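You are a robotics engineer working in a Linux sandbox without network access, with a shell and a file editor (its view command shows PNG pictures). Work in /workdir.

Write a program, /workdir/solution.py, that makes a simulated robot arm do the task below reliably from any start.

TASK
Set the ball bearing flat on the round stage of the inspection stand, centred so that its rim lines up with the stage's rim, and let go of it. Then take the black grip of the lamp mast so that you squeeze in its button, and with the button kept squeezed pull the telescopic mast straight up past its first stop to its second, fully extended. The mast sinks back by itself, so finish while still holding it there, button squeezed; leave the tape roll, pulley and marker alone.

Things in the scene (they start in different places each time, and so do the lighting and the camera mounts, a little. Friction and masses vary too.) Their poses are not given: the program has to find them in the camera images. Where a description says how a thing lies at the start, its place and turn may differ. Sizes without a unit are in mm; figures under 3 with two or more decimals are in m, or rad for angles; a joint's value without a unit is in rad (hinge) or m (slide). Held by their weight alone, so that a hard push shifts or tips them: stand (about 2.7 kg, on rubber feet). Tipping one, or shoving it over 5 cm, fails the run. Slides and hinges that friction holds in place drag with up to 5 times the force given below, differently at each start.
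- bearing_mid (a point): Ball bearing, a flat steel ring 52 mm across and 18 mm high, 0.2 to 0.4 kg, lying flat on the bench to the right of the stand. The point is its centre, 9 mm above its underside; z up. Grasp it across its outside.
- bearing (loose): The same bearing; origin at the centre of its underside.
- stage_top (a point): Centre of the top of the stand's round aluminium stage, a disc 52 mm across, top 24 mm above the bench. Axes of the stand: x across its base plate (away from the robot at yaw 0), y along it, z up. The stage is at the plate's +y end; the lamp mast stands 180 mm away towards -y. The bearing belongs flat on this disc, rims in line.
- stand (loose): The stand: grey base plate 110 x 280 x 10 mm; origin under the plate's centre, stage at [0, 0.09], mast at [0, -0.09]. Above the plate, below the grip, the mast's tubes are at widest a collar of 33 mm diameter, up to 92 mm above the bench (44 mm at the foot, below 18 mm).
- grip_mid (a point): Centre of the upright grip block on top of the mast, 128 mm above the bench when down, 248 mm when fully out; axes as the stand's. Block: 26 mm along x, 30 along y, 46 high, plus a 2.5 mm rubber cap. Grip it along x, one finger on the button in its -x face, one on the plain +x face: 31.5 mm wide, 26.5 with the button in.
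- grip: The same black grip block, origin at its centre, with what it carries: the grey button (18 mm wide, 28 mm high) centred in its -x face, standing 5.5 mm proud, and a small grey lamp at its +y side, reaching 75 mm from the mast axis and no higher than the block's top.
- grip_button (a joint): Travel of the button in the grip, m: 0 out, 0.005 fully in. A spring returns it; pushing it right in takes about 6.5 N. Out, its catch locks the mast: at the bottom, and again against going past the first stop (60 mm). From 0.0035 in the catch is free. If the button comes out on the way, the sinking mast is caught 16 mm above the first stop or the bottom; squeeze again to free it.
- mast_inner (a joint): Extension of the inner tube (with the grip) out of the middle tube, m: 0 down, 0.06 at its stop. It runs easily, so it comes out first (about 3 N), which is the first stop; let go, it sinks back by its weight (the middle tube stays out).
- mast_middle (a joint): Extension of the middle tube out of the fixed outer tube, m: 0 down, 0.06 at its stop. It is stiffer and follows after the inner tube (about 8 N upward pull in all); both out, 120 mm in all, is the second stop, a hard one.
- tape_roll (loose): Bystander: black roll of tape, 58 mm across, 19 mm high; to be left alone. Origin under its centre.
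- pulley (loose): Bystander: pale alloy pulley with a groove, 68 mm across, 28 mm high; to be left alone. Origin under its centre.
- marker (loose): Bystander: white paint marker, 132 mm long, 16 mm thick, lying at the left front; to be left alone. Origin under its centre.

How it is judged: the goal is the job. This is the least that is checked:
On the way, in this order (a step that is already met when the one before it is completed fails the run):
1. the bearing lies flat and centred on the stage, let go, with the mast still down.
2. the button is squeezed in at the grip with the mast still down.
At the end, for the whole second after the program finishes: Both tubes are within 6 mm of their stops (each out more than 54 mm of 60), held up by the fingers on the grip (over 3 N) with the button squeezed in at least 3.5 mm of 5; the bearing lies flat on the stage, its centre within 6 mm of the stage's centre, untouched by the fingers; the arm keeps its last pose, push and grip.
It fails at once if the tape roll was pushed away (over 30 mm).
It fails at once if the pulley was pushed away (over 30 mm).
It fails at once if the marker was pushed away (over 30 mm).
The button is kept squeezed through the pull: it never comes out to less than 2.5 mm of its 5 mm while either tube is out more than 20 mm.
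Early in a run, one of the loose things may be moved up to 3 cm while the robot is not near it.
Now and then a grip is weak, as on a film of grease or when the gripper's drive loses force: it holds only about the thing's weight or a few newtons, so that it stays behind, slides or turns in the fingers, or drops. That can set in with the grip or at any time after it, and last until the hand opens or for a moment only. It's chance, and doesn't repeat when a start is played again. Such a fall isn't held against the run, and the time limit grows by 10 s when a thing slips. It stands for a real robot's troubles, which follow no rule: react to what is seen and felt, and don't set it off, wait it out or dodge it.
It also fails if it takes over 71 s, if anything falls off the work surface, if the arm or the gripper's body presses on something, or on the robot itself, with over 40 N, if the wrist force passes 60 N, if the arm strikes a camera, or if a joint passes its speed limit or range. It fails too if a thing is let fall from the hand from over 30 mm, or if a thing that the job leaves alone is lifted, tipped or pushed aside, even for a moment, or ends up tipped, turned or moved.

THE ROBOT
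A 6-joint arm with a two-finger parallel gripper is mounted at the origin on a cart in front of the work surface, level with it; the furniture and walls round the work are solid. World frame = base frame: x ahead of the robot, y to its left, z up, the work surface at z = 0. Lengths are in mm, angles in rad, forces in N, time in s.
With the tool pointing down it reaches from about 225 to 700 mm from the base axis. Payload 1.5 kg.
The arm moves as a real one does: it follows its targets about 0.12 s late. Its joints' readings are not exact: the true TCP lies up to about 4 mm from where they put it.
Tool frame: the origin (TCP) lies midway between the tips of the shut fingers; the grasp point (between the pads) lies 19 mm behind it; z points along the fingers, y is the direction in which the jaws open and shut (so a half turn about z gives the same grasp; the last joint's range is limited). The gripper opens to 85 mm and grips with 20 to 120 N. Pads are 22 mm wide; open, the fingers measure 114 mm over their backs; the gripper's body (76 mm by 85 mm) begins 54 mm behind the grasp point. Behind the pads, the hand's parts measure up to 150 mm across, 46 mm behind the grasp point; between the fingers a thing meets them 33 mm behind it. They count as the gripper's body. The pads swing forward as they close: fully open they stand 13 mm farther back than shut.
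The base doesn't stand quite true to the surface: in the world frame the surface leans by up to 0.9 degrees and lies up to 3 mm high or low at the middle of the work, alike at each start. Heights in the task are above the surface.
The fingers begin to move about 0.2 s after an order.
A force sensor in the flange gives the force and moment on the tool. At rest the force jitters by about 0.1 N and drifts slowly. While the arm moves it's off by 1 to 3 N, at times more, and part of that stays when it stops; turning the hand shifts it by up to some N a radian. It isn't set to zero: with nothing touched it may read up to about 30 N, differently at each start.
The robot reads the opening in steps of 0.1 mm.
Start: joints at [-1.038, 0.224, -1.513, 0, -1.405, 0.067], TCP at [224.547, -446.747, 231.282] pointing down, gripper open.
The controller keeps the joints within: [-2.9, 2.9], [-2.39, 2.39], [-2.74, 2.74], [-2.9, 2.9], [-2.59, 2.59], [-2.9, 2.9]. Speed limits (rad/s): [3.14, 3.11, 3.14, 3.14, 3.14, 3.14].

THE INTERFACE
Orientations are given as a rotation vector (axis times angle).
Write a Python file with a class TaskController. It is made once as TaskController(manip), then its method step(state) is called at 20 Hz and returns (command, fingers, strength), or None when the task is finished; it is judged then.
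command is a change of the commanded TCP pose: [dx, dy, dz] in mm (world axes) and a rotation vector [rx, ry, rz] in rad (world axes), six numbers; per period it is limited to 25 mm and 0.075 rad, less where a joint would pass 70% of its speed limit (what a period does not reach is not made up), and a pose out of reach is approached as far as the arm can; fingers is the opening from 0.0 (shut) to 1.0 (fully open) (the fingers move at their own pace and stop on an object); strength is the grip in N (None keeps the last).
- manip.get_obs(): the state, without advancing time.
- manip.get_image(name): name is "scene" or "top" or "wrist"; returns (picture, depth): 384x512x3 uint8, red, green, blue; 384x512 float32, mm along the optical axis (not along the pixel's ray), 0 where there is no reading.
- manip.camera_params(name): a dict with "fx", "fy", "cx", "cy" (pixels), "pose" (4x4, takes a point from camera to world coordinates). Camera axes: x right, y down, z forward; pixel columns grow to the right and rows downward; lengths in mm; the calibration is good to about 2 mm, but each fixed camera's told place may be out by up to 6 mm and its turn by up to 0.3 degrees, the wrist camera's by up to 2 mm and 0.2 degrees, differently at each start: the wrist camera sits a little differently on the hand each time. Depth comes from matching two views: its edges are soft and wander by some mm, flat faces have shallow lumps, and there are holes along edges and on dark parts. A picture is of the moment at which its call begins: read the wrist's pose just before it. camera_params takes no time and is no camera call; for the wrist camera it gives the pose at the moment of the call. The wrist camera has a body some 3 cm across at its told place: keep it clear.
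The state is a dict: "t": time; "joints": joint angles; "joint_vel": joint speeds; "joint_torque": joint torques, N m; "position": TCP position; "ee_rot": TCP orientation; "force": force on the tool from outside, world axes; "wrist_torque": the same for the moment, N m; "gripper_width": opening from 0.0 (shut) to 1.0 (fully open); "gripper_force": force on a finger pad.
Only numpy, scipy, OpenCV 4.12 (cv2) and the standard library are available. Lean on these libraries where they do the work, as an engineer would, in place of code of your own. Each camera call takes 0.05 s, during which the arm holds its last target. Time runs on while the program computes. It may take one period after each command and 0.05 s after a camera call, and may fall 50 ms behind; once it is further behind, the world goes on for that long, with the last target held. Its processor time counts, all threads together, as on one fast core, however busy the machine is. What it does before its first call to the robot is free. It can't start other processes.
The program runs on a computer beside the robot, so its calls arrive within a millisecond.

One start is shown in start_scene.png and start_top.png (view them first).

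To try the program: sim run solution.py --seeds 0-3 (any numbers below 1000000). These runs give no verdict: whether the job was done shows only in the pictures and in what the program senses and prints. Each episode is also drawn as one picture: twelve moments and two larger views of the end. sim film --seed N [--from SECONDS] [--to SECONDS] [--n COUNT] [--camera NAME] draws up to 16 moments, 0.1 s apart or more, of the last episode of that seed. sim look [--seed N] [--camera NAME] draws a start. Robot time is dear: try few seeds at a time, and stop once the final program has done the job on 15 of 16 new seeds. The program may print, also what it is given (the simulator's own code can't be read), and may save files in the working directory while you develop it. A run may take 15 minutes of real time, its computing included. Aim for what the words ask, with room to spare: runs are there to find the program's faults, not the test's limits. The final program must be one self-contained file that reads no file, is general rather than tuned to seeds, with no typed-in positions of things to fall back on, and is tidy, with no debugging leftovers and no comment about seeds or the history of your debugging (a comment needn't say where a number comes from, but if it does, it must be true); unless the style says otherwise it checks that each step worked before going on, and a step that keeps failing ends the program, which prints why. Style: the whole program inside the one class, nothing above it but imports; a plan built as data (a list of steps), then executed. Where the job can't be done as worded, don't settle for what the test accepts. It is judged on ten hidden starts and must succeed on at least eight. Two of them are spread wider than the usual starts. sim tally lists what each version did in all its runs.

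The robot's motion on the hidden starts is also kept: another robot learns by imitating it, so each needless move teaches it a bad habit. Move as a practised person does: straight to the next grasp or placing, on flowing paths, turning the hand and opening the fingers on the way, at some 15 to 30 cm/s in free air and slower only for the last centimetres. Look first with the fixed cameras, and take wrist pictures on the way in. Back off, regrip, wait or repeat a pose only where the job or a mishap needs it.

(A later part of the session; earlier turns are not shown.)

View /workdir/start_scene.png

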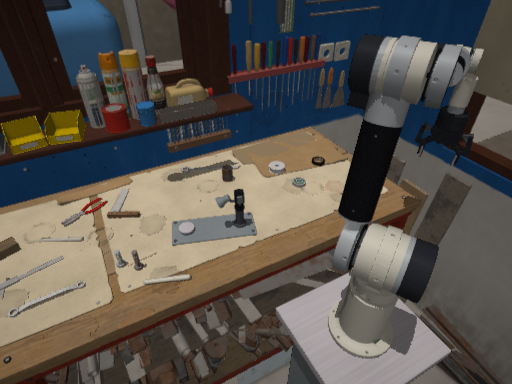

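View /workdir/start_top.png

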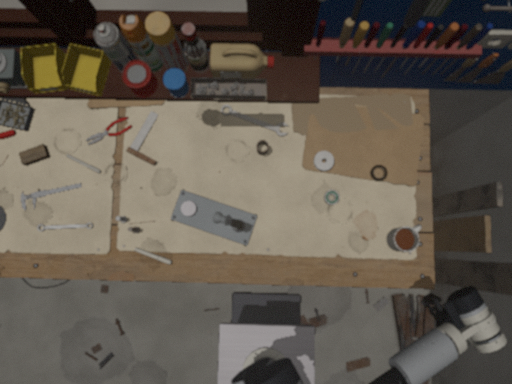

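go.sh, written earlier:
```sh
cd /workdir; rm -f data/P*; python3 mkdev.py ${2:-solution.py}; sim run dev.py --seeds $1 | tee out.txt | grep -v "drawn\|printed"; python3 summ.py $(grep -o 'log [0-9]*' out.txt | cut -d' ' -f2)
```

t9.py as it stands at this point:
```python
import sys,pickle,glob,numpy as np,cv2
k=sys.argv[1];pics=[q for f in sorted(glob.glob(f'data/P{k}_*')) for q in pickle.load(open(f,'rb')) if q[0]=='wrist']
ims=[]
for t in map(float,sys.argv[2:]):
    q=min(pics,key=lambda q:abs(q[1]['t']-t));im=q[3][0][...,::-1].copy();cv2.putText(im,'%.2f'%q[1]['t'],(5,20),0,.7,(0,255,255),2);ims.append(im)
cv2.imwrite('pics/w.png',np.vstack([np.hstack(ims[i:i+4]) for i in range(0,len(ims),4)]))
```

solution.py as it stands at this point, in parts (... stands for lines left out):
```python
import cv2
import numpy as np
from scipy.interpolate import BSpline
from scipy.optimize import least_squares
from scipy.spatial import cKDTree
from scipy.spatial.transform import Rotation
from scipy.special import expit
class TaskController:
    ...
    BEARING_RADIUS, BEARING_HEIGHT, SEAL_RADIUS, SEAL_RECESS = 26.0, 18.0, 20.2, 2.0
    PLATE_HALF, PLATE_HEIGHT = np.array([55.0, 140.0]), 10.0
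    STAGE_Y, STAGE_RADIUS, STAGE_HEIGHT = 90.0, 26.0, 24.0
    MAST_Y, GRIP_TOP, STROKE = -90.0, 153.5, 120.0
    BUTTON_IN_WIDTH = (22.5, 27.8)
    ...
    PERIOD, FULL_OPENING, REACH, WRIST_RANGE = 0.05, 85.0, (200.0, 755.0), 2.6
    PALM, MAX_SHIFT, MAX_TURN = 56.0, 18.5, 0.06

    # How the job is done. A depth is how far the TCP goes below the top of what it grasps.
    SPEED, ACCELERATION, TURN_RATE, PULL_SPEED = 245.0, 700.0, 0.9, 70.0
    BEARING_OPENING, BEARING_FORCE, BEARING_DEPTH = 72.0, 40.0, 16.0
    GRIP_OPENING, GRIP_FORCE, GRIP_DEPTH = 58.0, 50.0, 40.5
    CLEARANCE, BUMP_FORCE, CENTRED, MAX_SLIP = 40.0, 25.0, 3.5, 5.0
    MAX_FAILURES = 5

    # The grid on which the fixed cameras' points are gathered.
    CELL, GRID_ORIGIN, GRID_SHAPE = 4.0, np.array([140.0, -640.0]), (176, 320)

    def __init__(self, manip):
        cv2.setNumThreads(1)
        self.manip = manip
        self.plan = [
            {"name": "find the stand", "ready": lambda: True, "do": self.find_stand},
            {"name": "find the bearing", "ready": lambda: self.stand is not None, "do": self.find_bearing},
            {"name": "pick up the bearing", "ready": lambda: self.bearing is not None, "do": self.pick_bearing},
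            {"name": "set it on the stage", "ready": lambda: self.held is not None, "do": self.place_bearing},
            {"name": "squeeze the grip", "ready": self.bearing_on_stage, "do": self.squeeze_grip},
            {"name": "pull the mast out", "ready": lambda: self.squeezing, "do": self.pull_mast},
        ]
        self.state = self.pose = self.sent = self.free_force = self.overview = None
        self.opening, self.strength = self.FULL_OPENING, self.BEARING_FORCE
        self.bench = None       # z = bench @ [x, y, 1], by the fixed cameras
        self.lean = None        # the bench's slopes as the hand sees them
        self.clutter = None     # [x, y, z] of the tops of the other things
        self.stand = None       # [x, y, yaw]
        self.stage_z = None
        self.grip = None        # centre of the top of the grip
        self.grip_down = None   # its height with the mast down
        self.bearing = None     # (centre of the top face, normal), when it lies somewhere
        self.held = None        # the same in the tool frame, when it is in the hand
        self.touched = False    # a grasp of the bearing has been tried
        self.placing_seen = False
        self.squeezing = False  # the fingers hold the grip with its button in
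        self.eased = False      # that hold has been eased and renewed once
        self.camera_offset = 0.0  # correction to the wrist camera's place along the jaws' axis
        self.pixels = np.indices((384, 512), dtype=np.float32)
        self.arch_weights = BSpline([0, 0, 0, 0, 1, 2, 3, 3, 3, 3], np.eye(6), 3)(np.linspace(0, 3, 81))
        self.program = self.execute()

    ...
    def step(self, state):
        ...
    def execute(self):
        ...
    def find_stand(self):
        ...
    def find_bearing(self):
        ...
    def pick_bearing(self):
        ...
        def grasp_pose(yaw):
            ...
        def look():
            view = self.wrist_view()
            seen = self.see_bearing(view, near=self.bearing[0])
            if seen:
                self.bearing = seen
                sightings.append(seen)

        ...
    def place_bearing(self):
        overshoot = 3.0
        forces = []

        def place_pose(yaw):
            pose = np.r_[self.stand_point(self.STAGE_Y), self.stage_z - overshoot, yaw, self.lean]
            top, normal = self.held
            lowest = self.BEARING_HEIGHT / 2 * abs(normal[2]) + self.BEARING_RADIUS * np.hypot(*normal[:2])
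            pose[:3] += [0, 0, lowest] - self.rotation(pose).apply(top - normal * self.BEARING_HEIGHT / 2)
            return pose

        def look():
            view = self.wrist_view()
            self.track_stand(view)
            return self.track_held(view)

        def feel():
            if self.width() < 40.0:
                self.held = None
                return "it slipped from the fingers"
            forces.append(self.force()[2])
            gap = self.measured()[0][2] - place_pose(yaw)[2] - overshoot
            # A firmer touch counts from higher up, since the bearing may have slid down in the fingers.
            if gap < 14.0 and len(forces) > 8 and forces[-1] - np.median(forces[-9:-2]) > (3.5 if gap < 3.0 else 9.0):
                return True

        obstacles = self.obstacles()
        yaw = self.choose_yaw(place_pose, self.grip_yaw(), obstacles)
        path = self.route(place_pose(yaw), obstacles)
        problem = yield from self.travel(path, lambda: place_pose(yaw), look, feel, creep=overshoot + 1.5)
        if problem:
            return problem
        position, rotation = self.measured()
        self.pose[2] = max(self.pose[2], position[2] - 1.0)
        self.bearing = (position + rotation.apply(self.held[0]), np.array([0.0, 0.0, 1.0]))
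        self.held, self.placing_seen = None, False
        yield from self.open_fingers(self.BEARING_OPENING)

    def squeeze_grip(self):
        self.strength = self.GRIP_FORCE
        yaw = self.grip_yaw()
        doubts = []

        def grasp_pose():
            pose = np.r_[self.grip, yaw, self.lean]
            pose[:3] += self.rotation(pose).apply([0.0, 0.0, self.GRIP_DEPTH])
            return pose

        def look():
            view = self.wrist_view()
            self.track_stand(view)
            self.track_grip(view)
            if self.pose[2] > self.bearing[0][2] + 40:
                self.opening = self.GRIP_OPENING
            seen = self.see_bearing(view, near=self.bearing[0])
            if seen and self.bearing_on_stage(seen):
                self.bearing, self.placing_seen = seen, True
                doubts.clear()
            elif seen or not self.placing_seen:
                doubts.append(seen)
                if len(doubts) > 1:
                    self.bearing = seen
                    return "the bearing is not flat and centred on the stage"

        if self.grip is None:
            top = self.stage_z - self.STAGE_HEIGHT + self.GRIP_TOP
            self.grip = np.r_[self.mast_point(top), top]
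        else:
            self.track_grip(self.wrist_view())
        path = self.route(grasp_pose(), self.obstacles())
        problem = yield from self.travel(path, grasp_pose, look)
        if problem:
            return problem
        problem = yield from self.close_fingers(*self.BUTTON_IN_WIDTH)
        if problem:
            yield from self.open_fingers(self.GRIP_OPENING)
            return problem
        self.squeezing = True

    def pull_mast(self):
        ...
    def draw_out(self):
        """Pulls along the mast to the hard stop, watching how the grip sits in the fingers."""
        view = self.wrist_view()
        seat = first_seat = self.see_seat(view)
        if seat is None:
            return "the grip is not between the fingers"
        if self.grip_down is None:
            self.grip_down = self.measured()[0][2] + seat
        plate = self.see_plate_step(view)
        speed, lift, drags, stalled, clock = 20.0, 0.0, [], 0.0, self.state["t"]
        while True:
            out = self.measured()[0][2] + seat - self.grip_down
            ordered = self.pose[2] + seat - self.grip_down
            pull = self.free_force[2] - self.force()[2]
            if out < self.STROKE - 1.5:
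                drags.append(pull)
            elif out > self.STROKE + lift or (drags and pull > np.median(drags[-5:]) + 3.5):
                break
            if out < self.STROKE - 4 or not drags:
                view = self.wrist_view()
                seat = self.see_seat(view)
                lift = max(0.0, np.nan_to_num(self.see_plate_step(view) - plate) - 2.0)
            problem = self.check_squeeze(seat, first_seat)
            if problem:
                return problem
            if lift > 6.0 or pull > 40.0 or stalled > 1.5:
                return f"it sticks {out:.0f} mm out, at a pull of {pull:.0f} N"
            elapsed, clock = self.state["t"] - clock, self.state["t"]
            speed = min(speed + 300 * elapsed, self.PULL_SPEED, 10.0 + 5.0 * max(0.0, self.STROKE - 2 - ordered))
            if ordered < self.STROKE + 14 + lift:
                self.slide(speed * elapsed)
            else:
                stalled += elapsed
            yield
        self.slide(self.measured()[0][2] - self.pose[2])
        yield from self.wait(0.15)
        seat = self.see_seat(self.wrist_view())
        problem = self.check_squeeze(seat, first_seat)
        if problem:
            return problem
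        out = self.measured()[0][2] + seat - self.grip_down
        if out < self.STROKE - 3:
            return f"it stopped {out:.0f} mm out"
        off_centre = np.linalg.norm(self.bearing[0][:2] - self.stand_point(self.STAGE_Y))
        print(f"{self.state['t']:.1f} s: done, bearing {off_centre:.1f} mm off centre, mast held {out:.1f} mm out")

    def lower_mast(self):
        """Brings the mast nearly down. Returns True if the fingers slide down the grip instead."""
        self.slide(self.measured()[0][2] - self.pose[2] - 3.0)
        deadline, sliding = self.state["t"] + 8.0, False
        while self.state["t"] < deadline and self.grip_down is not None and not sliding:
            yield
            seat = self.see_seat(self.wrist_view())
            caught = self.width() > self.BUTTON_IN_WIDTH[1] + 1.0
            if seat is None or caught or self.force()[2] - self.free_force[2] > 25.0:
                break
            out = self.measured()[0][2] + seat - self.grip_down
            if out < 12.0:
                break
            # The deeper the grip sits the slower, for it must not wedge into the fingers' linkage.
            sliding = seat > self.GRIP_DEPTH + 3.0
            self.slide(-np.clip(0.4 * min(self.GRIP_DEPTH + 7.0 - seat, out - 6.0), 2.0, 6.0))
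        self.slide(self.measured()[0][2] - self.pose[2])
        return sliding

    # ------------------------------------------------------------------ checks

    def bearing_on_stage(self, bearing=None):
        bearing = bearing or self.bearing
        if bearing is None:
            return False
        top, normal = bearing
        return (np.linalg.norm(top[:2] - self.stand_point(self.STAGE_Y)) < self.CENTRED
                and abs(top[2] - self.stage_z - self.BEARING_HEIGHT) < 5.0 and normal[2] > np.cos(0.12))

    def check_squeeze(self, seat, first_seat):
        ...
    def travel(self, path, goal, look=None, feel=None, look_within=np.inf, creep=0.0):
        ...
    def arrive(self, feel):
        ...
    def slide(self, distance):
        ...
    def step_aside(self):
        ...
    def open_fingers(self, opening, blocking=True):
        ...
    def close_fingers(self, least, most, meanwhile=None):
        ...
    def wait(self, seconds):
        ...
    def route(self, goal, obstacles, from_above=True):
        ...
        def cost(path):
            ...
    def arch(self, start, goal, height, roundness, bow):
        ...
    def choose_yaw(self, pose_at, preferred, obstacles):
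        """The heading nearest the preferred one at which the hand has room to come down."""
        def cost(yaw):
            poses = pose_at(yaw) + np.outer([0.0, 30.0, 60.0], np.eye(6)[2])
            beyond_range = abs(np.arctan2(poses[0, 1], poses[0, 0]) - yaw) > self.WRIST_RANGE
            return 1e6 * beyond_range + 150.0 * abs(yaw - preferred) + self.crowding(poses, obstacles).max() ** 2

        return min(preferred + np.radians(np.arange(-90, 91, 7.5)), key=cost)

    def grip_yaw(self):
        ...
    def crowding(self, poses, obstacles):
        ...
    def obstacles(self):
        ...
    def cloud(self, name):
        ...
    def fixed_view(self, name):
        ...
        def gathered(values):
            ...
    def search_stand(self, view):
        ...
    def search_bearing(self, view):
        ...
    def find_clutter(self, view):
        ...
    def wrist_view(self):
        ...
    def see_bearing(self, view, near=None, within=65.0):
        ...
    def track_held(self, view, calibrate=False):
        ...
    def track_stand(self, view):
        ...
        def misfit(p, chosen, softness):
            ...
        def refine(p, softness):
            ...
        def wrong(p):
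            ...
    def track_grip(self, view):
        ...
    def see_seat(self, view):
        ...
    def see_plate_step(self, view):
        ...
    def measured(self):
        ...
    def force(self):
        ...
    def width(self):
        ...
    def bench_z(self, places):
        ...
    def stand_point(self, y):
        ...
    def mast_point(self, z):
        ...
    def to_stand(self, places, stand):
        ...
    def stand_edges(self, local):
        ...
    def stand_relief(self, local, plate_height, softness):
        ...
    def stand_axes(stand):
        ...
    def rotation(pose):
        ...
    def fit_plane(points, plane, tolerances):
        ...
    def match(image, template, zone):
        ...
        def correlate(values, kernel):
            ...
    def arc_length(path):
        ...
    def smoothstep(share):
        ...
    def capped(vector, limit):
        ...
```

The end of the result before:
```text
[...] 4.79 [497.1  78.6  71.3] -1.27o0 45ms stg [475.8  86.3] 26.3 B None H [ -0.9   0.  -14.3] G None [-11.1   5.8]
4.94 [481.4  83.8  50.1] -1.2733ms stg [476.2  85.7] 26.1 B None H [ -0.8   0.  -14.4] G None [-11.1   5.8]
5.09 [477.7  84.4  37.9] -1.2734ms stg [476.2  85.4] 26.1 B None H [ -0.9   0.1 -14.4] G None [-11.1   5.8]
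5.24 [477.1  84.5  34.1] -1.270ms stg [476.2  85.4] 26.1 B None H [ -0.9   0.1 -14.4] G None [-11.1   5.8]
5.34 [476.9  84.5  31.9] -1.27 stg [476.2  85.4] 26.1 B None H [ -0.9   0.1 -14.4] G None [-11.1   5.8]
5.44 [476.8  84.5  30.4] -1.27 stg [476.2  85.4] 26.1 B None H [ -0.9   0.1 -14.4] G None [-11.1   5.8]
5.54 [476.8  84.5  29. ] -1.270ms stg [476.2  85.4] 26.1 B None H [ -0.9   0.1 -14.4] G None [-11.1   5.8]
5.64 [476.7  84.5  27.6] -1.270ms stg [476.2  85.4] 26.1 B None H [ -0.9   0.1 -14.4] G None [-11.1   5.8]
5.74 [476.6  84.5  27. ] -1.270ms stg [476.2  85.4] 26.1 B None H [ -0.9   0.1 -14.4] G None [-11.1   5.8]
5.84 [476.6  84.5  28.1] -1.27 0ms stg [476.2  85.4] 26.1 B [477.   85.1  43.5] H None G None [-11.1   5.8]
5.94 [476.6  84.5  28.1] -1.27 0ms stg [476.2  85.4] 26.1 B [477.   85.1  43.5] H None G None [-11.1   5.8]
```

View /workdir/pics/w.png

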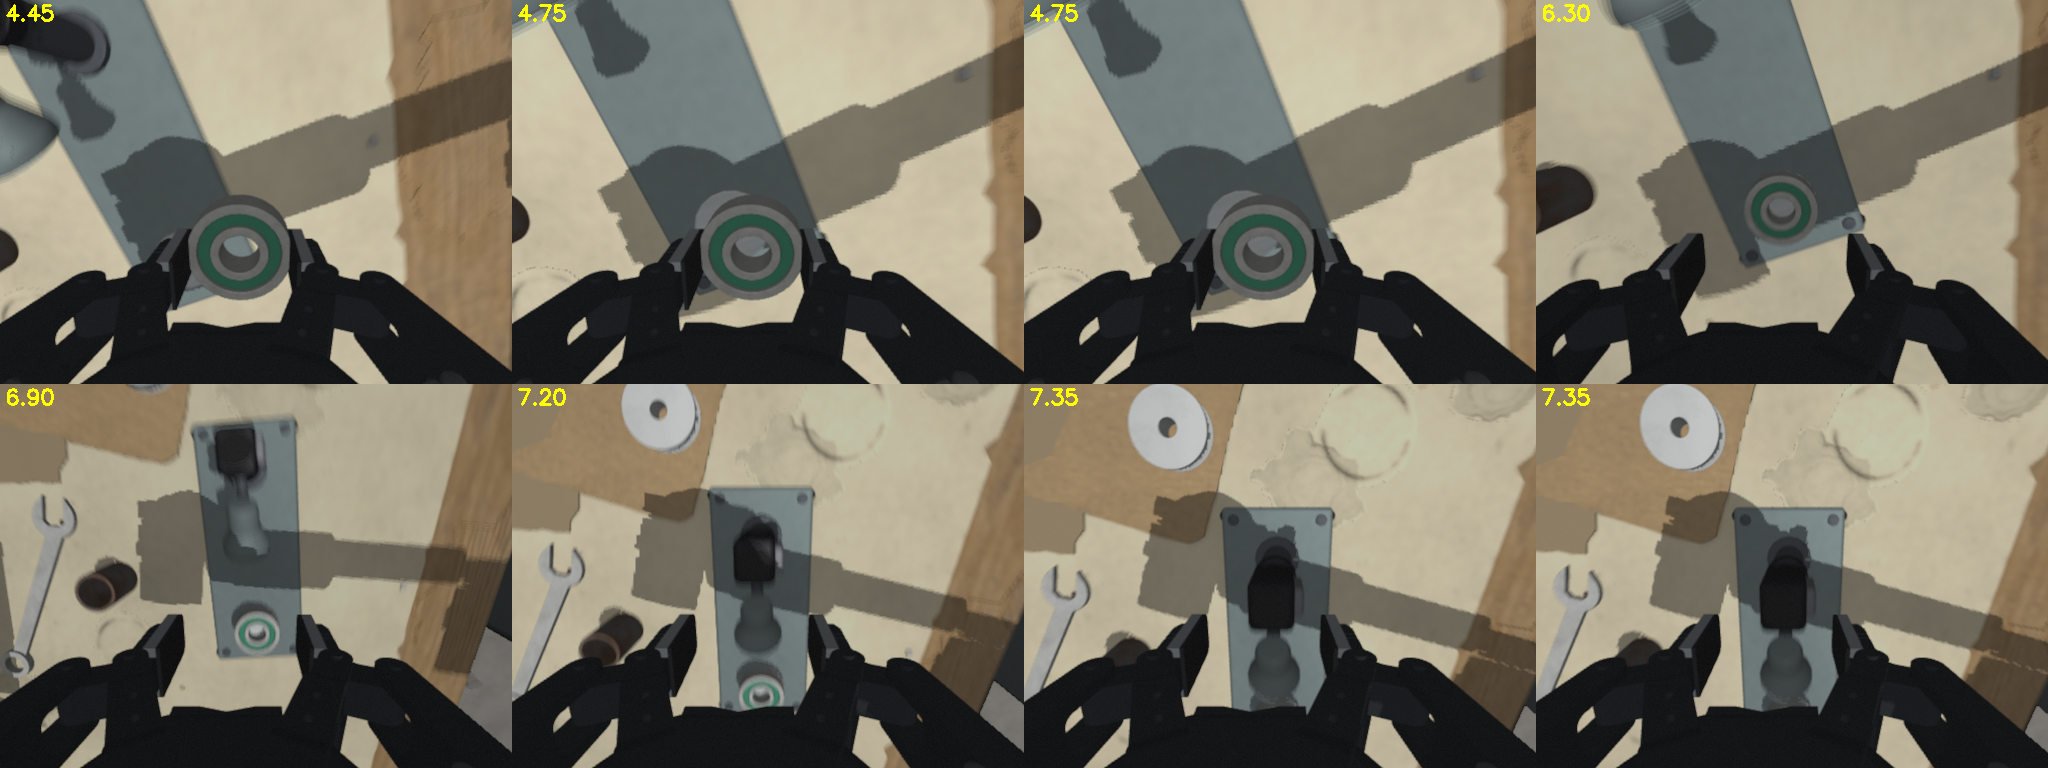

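```bash
cd /workdir; python3 - <<'E'
s=open('solution.py').read()
def rep(a,b):
    global s
    assert s.count(a)==1,a
    s=s.replace(a,b)
def between(a,b,new):
    global s
    i=s.index(a);j=s.index(b,i);s=s[:i]+new+s[j:]
between("""            seen = self.see_bearing(view, near=self.bearing[0])
            if seen and self.bearing_on_stage""","        if self.grip is None:",'''            if self.placing_error is None:
                seen = self.see_bearing(view, near=self.bearing[0])
                if self.on_stage(seen):
                    self.placing_error = np.linalg.norm(seen[0][:2] - self.stand_point(self.STAGE_Y))
                    return None
                doubts.append(seen)
                if len(doubts) > 1:
                    self.bearing = seen
                    return "the bearing is not flat and centred on the stage"

''')
rep("        self.held, self.placing_seen = None, False\n","        self.held = None\n")
rep("        self.placing_seen = False\n","")
rep("        self.camera_offset = 0.0  #","        self.placing_error = None  # how far off centre the bearing was seen, once accepted on the stage\n        self.camera_offset = 0.0   #")
rep('"ready": self.bearing_on_stage,','"ready": self.bearing_placed,')
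rep("""    def bearing_on_stage(self, bearing=None):
        bearing = bearing or self.bearing
""","""    def bearing_placed(self):
        return self.placing_error is not None or self.on_stage(self.bearing)

    def on_stage(self, bearing):
""")
between("        off_centre = np","\n    def lower_mast",'''        print(f"{self.state['t']:.1f} s: done, mast held {out:.1f} mm out")
''')
rep("""                    self.placing_error = np.linalg.norm(seen[0][:2] - self.stand_point(self.STAGE_Y))
""","""                    self.placing_error = np.linalg.norm(seen[0][:2] - self.stand_point(self.STAGE_Y))
                    print(f"{self.state['t']:.1f} s: bearing on the stage, {self.placing_error:.1f} mm off centre")
""")
rep("""            return 1e6 * beyond_range + 150.0 * abs(yaw - preferred) + self.crowding(poses, obstacles).max() ** 2
""","""            turning = 110.0 * abs(yaw - preferred) + 60.0 * abs(yaw - self.pose[3])
            return 1e6 * beyond_range + turning + self.crowding(poses, obstacles).max() ** 2
""")
rep("The heading nearest the preferred one at which","A heading near the preferred and the present one at which")
open('solution.py','w').write(s)
E
awk 'length>120{print FILENAME": "FNR}' solution.py; grep -n "placing_seen\|bearing_on_stage" solution.py; sim run solution.py --seeds 1000-1007 | grep -v printed
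```

```text
seed 1000: ran (13.51 s, 0.26 s of it while the program computed)
  peaks (forces smoothed over 0.04 s; joint_speed as a share of its limit): {'wrist_N': 21.8, 'joint_speed': 0.3}
    7.6 s: bearing on the stage, 0.3 mm off centre
    12.2 s: done, mast held 120.3 mm out
seed 1001: ran (12.36 s, 0.31 s of it while the program computed)
  peaks (forces smoothed over 0.04 s; joint_speed as a share of its limit): {'wrist_N': 21.7, 'joint_speed': 0.24}
    6.5 s: bearing on the stage, 0.9 mm off centre
    11.1 s: done, mast held 120.3 mm out
seed 1002: ran (12.0 s, 0.3 s of it while the program computed)
  peaks (forces smoothed over 0.04 s; joint_speed as a share of its limit): {'wrist_N': 20.19, 'joint_speed': 0.26}
    6.2 s: bearing on the stage, 0.6 mm off centre
    10.7 s: done, mast held 120.5 mm out
seed 1003: ran (11.95 s, 0.25 s of it while the program computed)
  peaks (forces smoothed over 0.04 s; joint_speed as a share of its limit): {'wrist_N': 22.31, 'joint_speed': 0.24}
    6.3 s: bearing on the stage, 0.8 mm off centre
    10.7 s: done, mast held 120.9 mm out
seed 1004: ran (12.59 s, 0.29 s of it while the program computed)
  peaks (forces smoothed over 0.04 s; joint_speed as a share of its limit): {'wrist_N': 26.33, 'joint_speed': 0.22}
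    6.7 s: bearing on the stage, 2.2 mm off centre
    11.3 s: done, mast held 120.4 mm out
seed 1005: ran (12.64 s, 0.29 s of it while the program computed)
  peaks (forces smoothed over 0.04 s; joint_speed as a share of its limit): {'wrist_N': 24.82, 'joint_speed': 0.26}
    6.8 s: bearing on the stage, 0.9 mm off centre
    11.3 s: done, mast held 120.3 mm out
seed 1006: ran (12.35 s, 0.3 s of it while the program computed)
  peaks (forces smoothed over 0.04 s; joint_speed as a share of its limit): {'wrist_N': 23.86, 'joint_speed': 0.29}
    6.5 s: bearing on the stage, 1.2 mm off centre
    11.1 s: done, mast held 120.5 mm out
seed 1007: ran (12.54 s, 0.29 s of it while the program computed)
  peaks (forces smoothed over 0.04 s; joint_speed as a share of its limit): {'wrist_N': 21.5, 'joint_speed': 0.26}
    6.6 s: bearing on the stage, 0.4 mm off centre
    11.2 s: done, mast held 120.6 mm out
seed 1000 drawn, picture: /workdir/pics/film_50_1000.png
seed 1001 drawn, picture: /workdir/pics/film_50_1001.png
seed 1002 drawn, picture: /workdir/pics/film_50_1002.png
seed 1003 drawn, picture: /workdir/pics/film_50_1003.png
seed 1004 drawn, picture: /workdir/pics/film_50_1004.png
seed 1005 drawn, picture: /workdir/pics/film_50_1005.png
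seed 1006 drawn, picture: /workdir/pics/film_50_1006.png
seed 1007 drawn, picture: /workdir/pics/film_50_1007.png
8 run
```

```bash
cd /workdir; sim run solution.py --seeds 1008-1015 | grep -v "printed\|drawn"; python3 - <<'E'
import cv2,glob,numpy as np
ims=[]
for s in range(1000,1016):
    im=cv2.imread(glob.glob(f'pics/film_*_{s}.png')[0]);a=np.hstack([im[675+110:675+400,150:420],im[675+100:675+300,600+150:600+400].repeat(1,0)[:0].reshape(0,0,3).astype(np.uint8)] if 0 else [im[675+110:675+400,170:400],cv2.resize(im[450+60:450+150,900+80:900+190],(270,290),interpolation=cv2.INTER_CUBIC)]).copy()
    cv2.putText(a,str(s),(5,20),0,.7,(0,255,255),2);ims.append(a)
cv2.imwrite('pics/w.png',np.vstack([np.hstack(ims[i:i+4]) for i in range(0,16,4)]))
E
sim film --seed 1004 --camera wrist --from 5 --to 7.2 --n 8
```

View /workdir/pics/w.png

```text
seed 1008: ran (12.66 s, 0.31 s of it while the program computed)
  peaks (forces smoothed over 0.04 s; joint_speed as a share of its limit): {'wrist_N': 18.78, 'joint_speed': 0.27}
    6.9 s: bearing on the stage, 1.3 mm off centre
    11.4 s: done, mast held 120.5 mm out
seed 1009: ran (12.6 s, 0.3 s of it while the program computed)
  peaks (forces smoothed over 0.04 s; joint_speed as a share of its limit): {'wrist_N': 19.12, 'joint_speed': 0.42}
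    6.7 s: bearing on the stage, 0.5 mm off centre
    11.3 s: done, mast held 120.3 mm out
seed 1010: ran (12.85 s, 0.3 s of it while the program computed)
  peaks (forces smoothed over 0.04 s; joint_speed as a share of its limit): {'wrist_N': 21.41, 'joint_speed': 0.22}
    7.0 s: bearing on the stage, 3.1 mm off centre
    11.6 s: done, mast held 120.3 mm out
seed 1011: ran (12.95 s, 0.3 s of it while the program computed)
  peaks (forces smoothed over 0.04 s; joint_speed as a share of its limit): {'wrist_N': 22.03, 'joint_speed': 0.24}
    7.0 s: bearing on the stage, 0.7 mm off centre
    11.7 s: done, mast held 120.4 mm out
seed 1012: ran (12.71 s, 0.31 s of it while the program computed)
  peaks (forces smoothed over 0.04 s; joint_speed as a share of its limit): {'wrist_N': 21.55, 'joint_speed': 0.21}
    6.9 s: bearing on the stage, 2.6 mm off centre
    11.4 s: done, mast held 120.4 mm out
seed 1013: ran (13.04 s, 0.24 s of it while the program computed)
  peaks (forces smoothed over 0.04 s; joint_speed as a share of its limit): {'wrist_N': 19.29, 'joint_speed': 0.19}
    7.1 s: bearing on the stage, 1.2 mm off centre
    11.7 s: done, mast held 120.4 mm out
seed 1014: ran (12.34 s, 0.24 s of it while the program computed)
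  peaks (forces smoothed over 0.04 s; joint_speed as a share of its limit): {'wrist_N': 20.71, 'joint_speed': 0.21}
    6.5 s: bearing on the stage, 0.4 mm off centre
    11.0 s: done, mast held 120.4 mm out
seed 1015: ran (23.64 s, 0.24 s of it while the program computed)
  peaks (forces smoothed over 0.04 s; joint_speed as a share of its limit): {'wrist_N': 23.52, 'joint_speed': 0.18}
    2.6 s: could not pick up the bearing: it is not in the hand
    5.0 s: could not find the bearing: no camera shows it
    7.5 s: could not pick up the bearing: it is not in the hand
    10.0 s: could not find the bearing: no camera shows it
    12.5 s: could not pick up the bearing: it is not in the hand
    14.9 s: could not find the bearing: no camera shows it
    17.4 s: could not pick up the bearing: it is not in the hand
    19.9 s: could not find the bearing: no camera shows it
    22.3 s: could not pick up the bearing: it is not in the hand
    Giving up: 'pick up the bearing' keeps failing.
8 run
picture: /workdir/pics/part_2_1004.png
```

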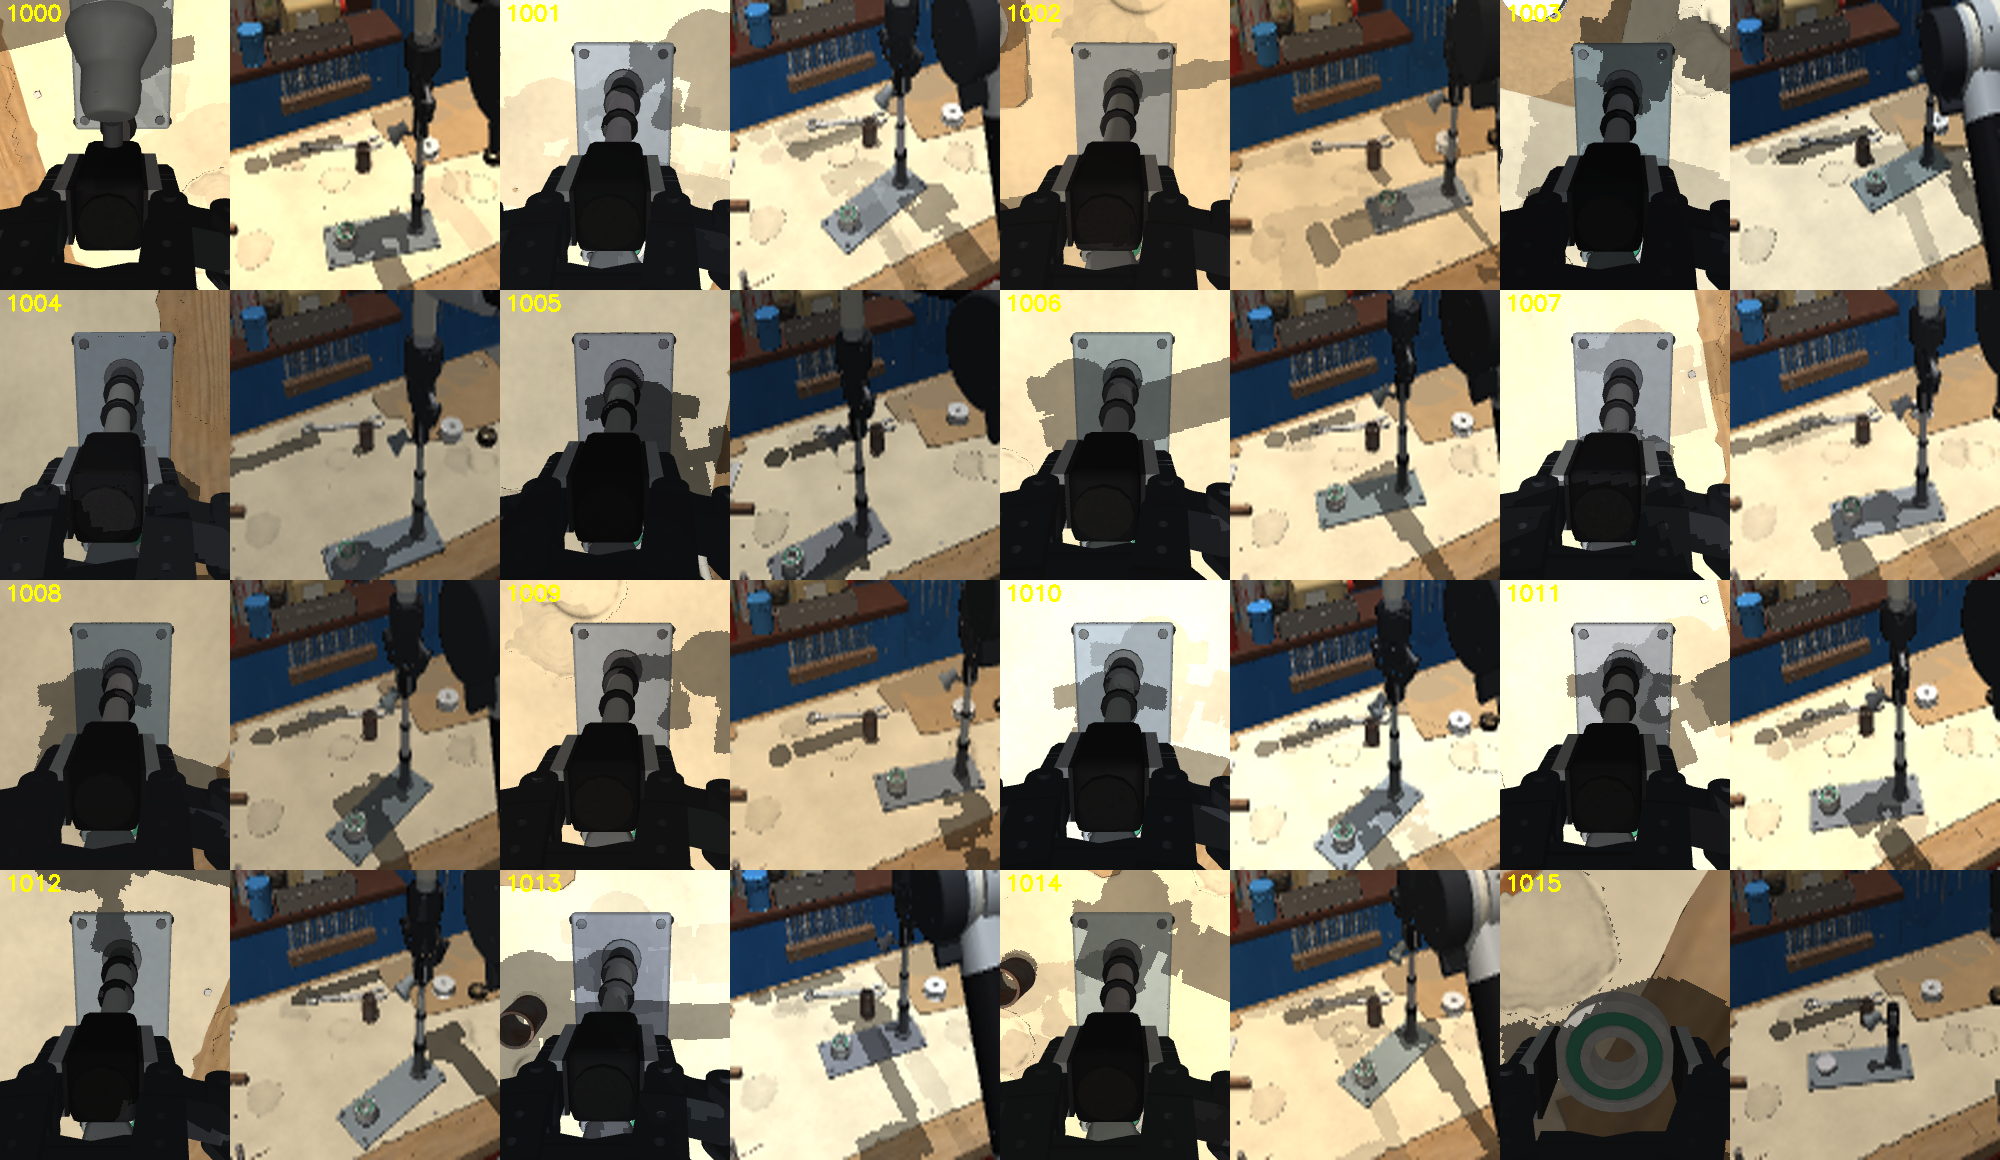

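```bash
cd /workdir; cp solution.py v1.py; sed 's/MAX_FAILURES = 5/MAX_FAILURES = 1/' solution.py > once.py; bash go.sh 1004,1010,1012,1015 once.py; cat > t11.py <<'E'
import sys,pickle,glob,numpy as np,cv2,re
k=re.findall(r'log (\d+)',open('out.txt').read())[-1]
pics=[q for f in sorted(glob.glob(f'data/P{k}_*')) for q in pickle.load(open(f,'rb')) if q[0]=='wrist']
im,dep=pics[-1][3];f=cv2.GaussianBlur(im.astype(np.float32),(3,3),.6);r,g,b=cv2.split(f)
gr=(g-r-2)/(g+r+1)
print(f[243,190:245:3].round().astype(int).tolist());print(gr[243,190:245:3].round(2))
cv2.imwrite('pics/w.png',cv2.resize(np.hstack([im[150:330,140:340,::-1]*2,cv2.cvtColor(np.clip(gr*800,0,255).astype(np.uint8),8)[150:330,140:340],cv2.cvtColor(((gr>.17)*(g>.95*b)*(dep>0)*255).astype(np.uint8),8)[150:330,140:340]]),None,fx=3,fy=3,interpolation=0))
E
python3 t11.py
```

View /workdir/pics/w.png

```text
seed 1004: ran (12.72 s, 0.37 s of it while the program computed)
  peaks (forces smoothed over 0.04 s; joint_speed as a share of its limit): {'wrist_N': 27.0, 'joint_speed': 0.22}
    6.7 s: bearing on the stage, 2.3 mm off centre
    11.3 s: done, mast held 120.6 mm out
    log 418502
seed 1010: ran (12.93 s, 0.38 s of it while the program computed)
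  peaks (forces smoothed over 0.04 s; joint_speed as a share of its limit): {'wrist_N': 21.41, 'joint_speed': 0.22}
    7.0 s: bearing on the stage, 3.1 mm off centre
    11.6 s: done, mast held 120.3 mm out
    log 414593
seed 1012: ran (12.77 s, 0.38 s of it while the program computed)
  peaks (forces smoothed over 0.04 s; joint_speed as a share of its limit): {'wrist_N': 21.55, 'joint_speed': 0.21}
    6.9 s: bearing on the stage, 2.6 mm off centre
    11.4 s: done, mast held 120.4 mm out
    log 431476
seed 1015: ran (3.89 s, 0.24 s of it while the program computed)
  peaks (forces smoothed over 0.04 s; joint_speed as a share of its limit): {'wrist_N': 23.52, 'joint_speed': 0.18}
    2.6 s: could not pick up the bearing: it is not in the hand
    Giving up: 'pick up the bearing' keeps failing.
    log 409722
4 run
418502 stand [431.  124.8] -0.10 b0 [ 390. -174.] off [ 1.  -0.8] cam -0.6 drag 14.6 lat 7.2 Fend [ -1.6   0.8 -18.9] w 25.4 cpu 53
414593 stand [508.6 135.3] 0.38 b0 [ 478. -270.] off [ 1.7 -0.6] cam -1.1 drag 15.7 lat 6.2 Fend [ -1.7  -0.9 -18.7] w 25.4 cpu 59
431476 stand [477.6  77.7] 0.28 b0 [ 446. -294.] off [ 0.5 -0.8] cam 1.0 drag 16.4 lat 8.6 Fend [ -1.2   0.3 -20.5] w 25.4 cpu 63
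409722 stand [611.2 134.9] -0.34 b0 [ 378. -266.] off None cam 0.0 drag 0.0 lat 0.0 Fend [ 0.4 -2.3 23.1] w 49.4 cpu 38
[[49, 47, 43], [77, 76, 71], [79, 78, 73], [79, 78, 74], [55, 67, 58], [50, 67, 56], [49, 68, 56], [48, 67, 55], [54, 65, 57], [76, 76, 71], [77, 76, 72], [78, 78, 73], [82, 80, 71], [87, 84, 72], [87, 84, 71], [87, 83, 71], [87, 83, 71], [86, 83, 71], [87, 83, 72]]
[-0.03 -0.02 -0.02 -0.02  0.08  0.13  0.14  0.14  0.08 -0.01 -0.02 -0.01
 -0.02 -0.03 -0.03 -0.03 -0.03 -0.03 -0.04]
```

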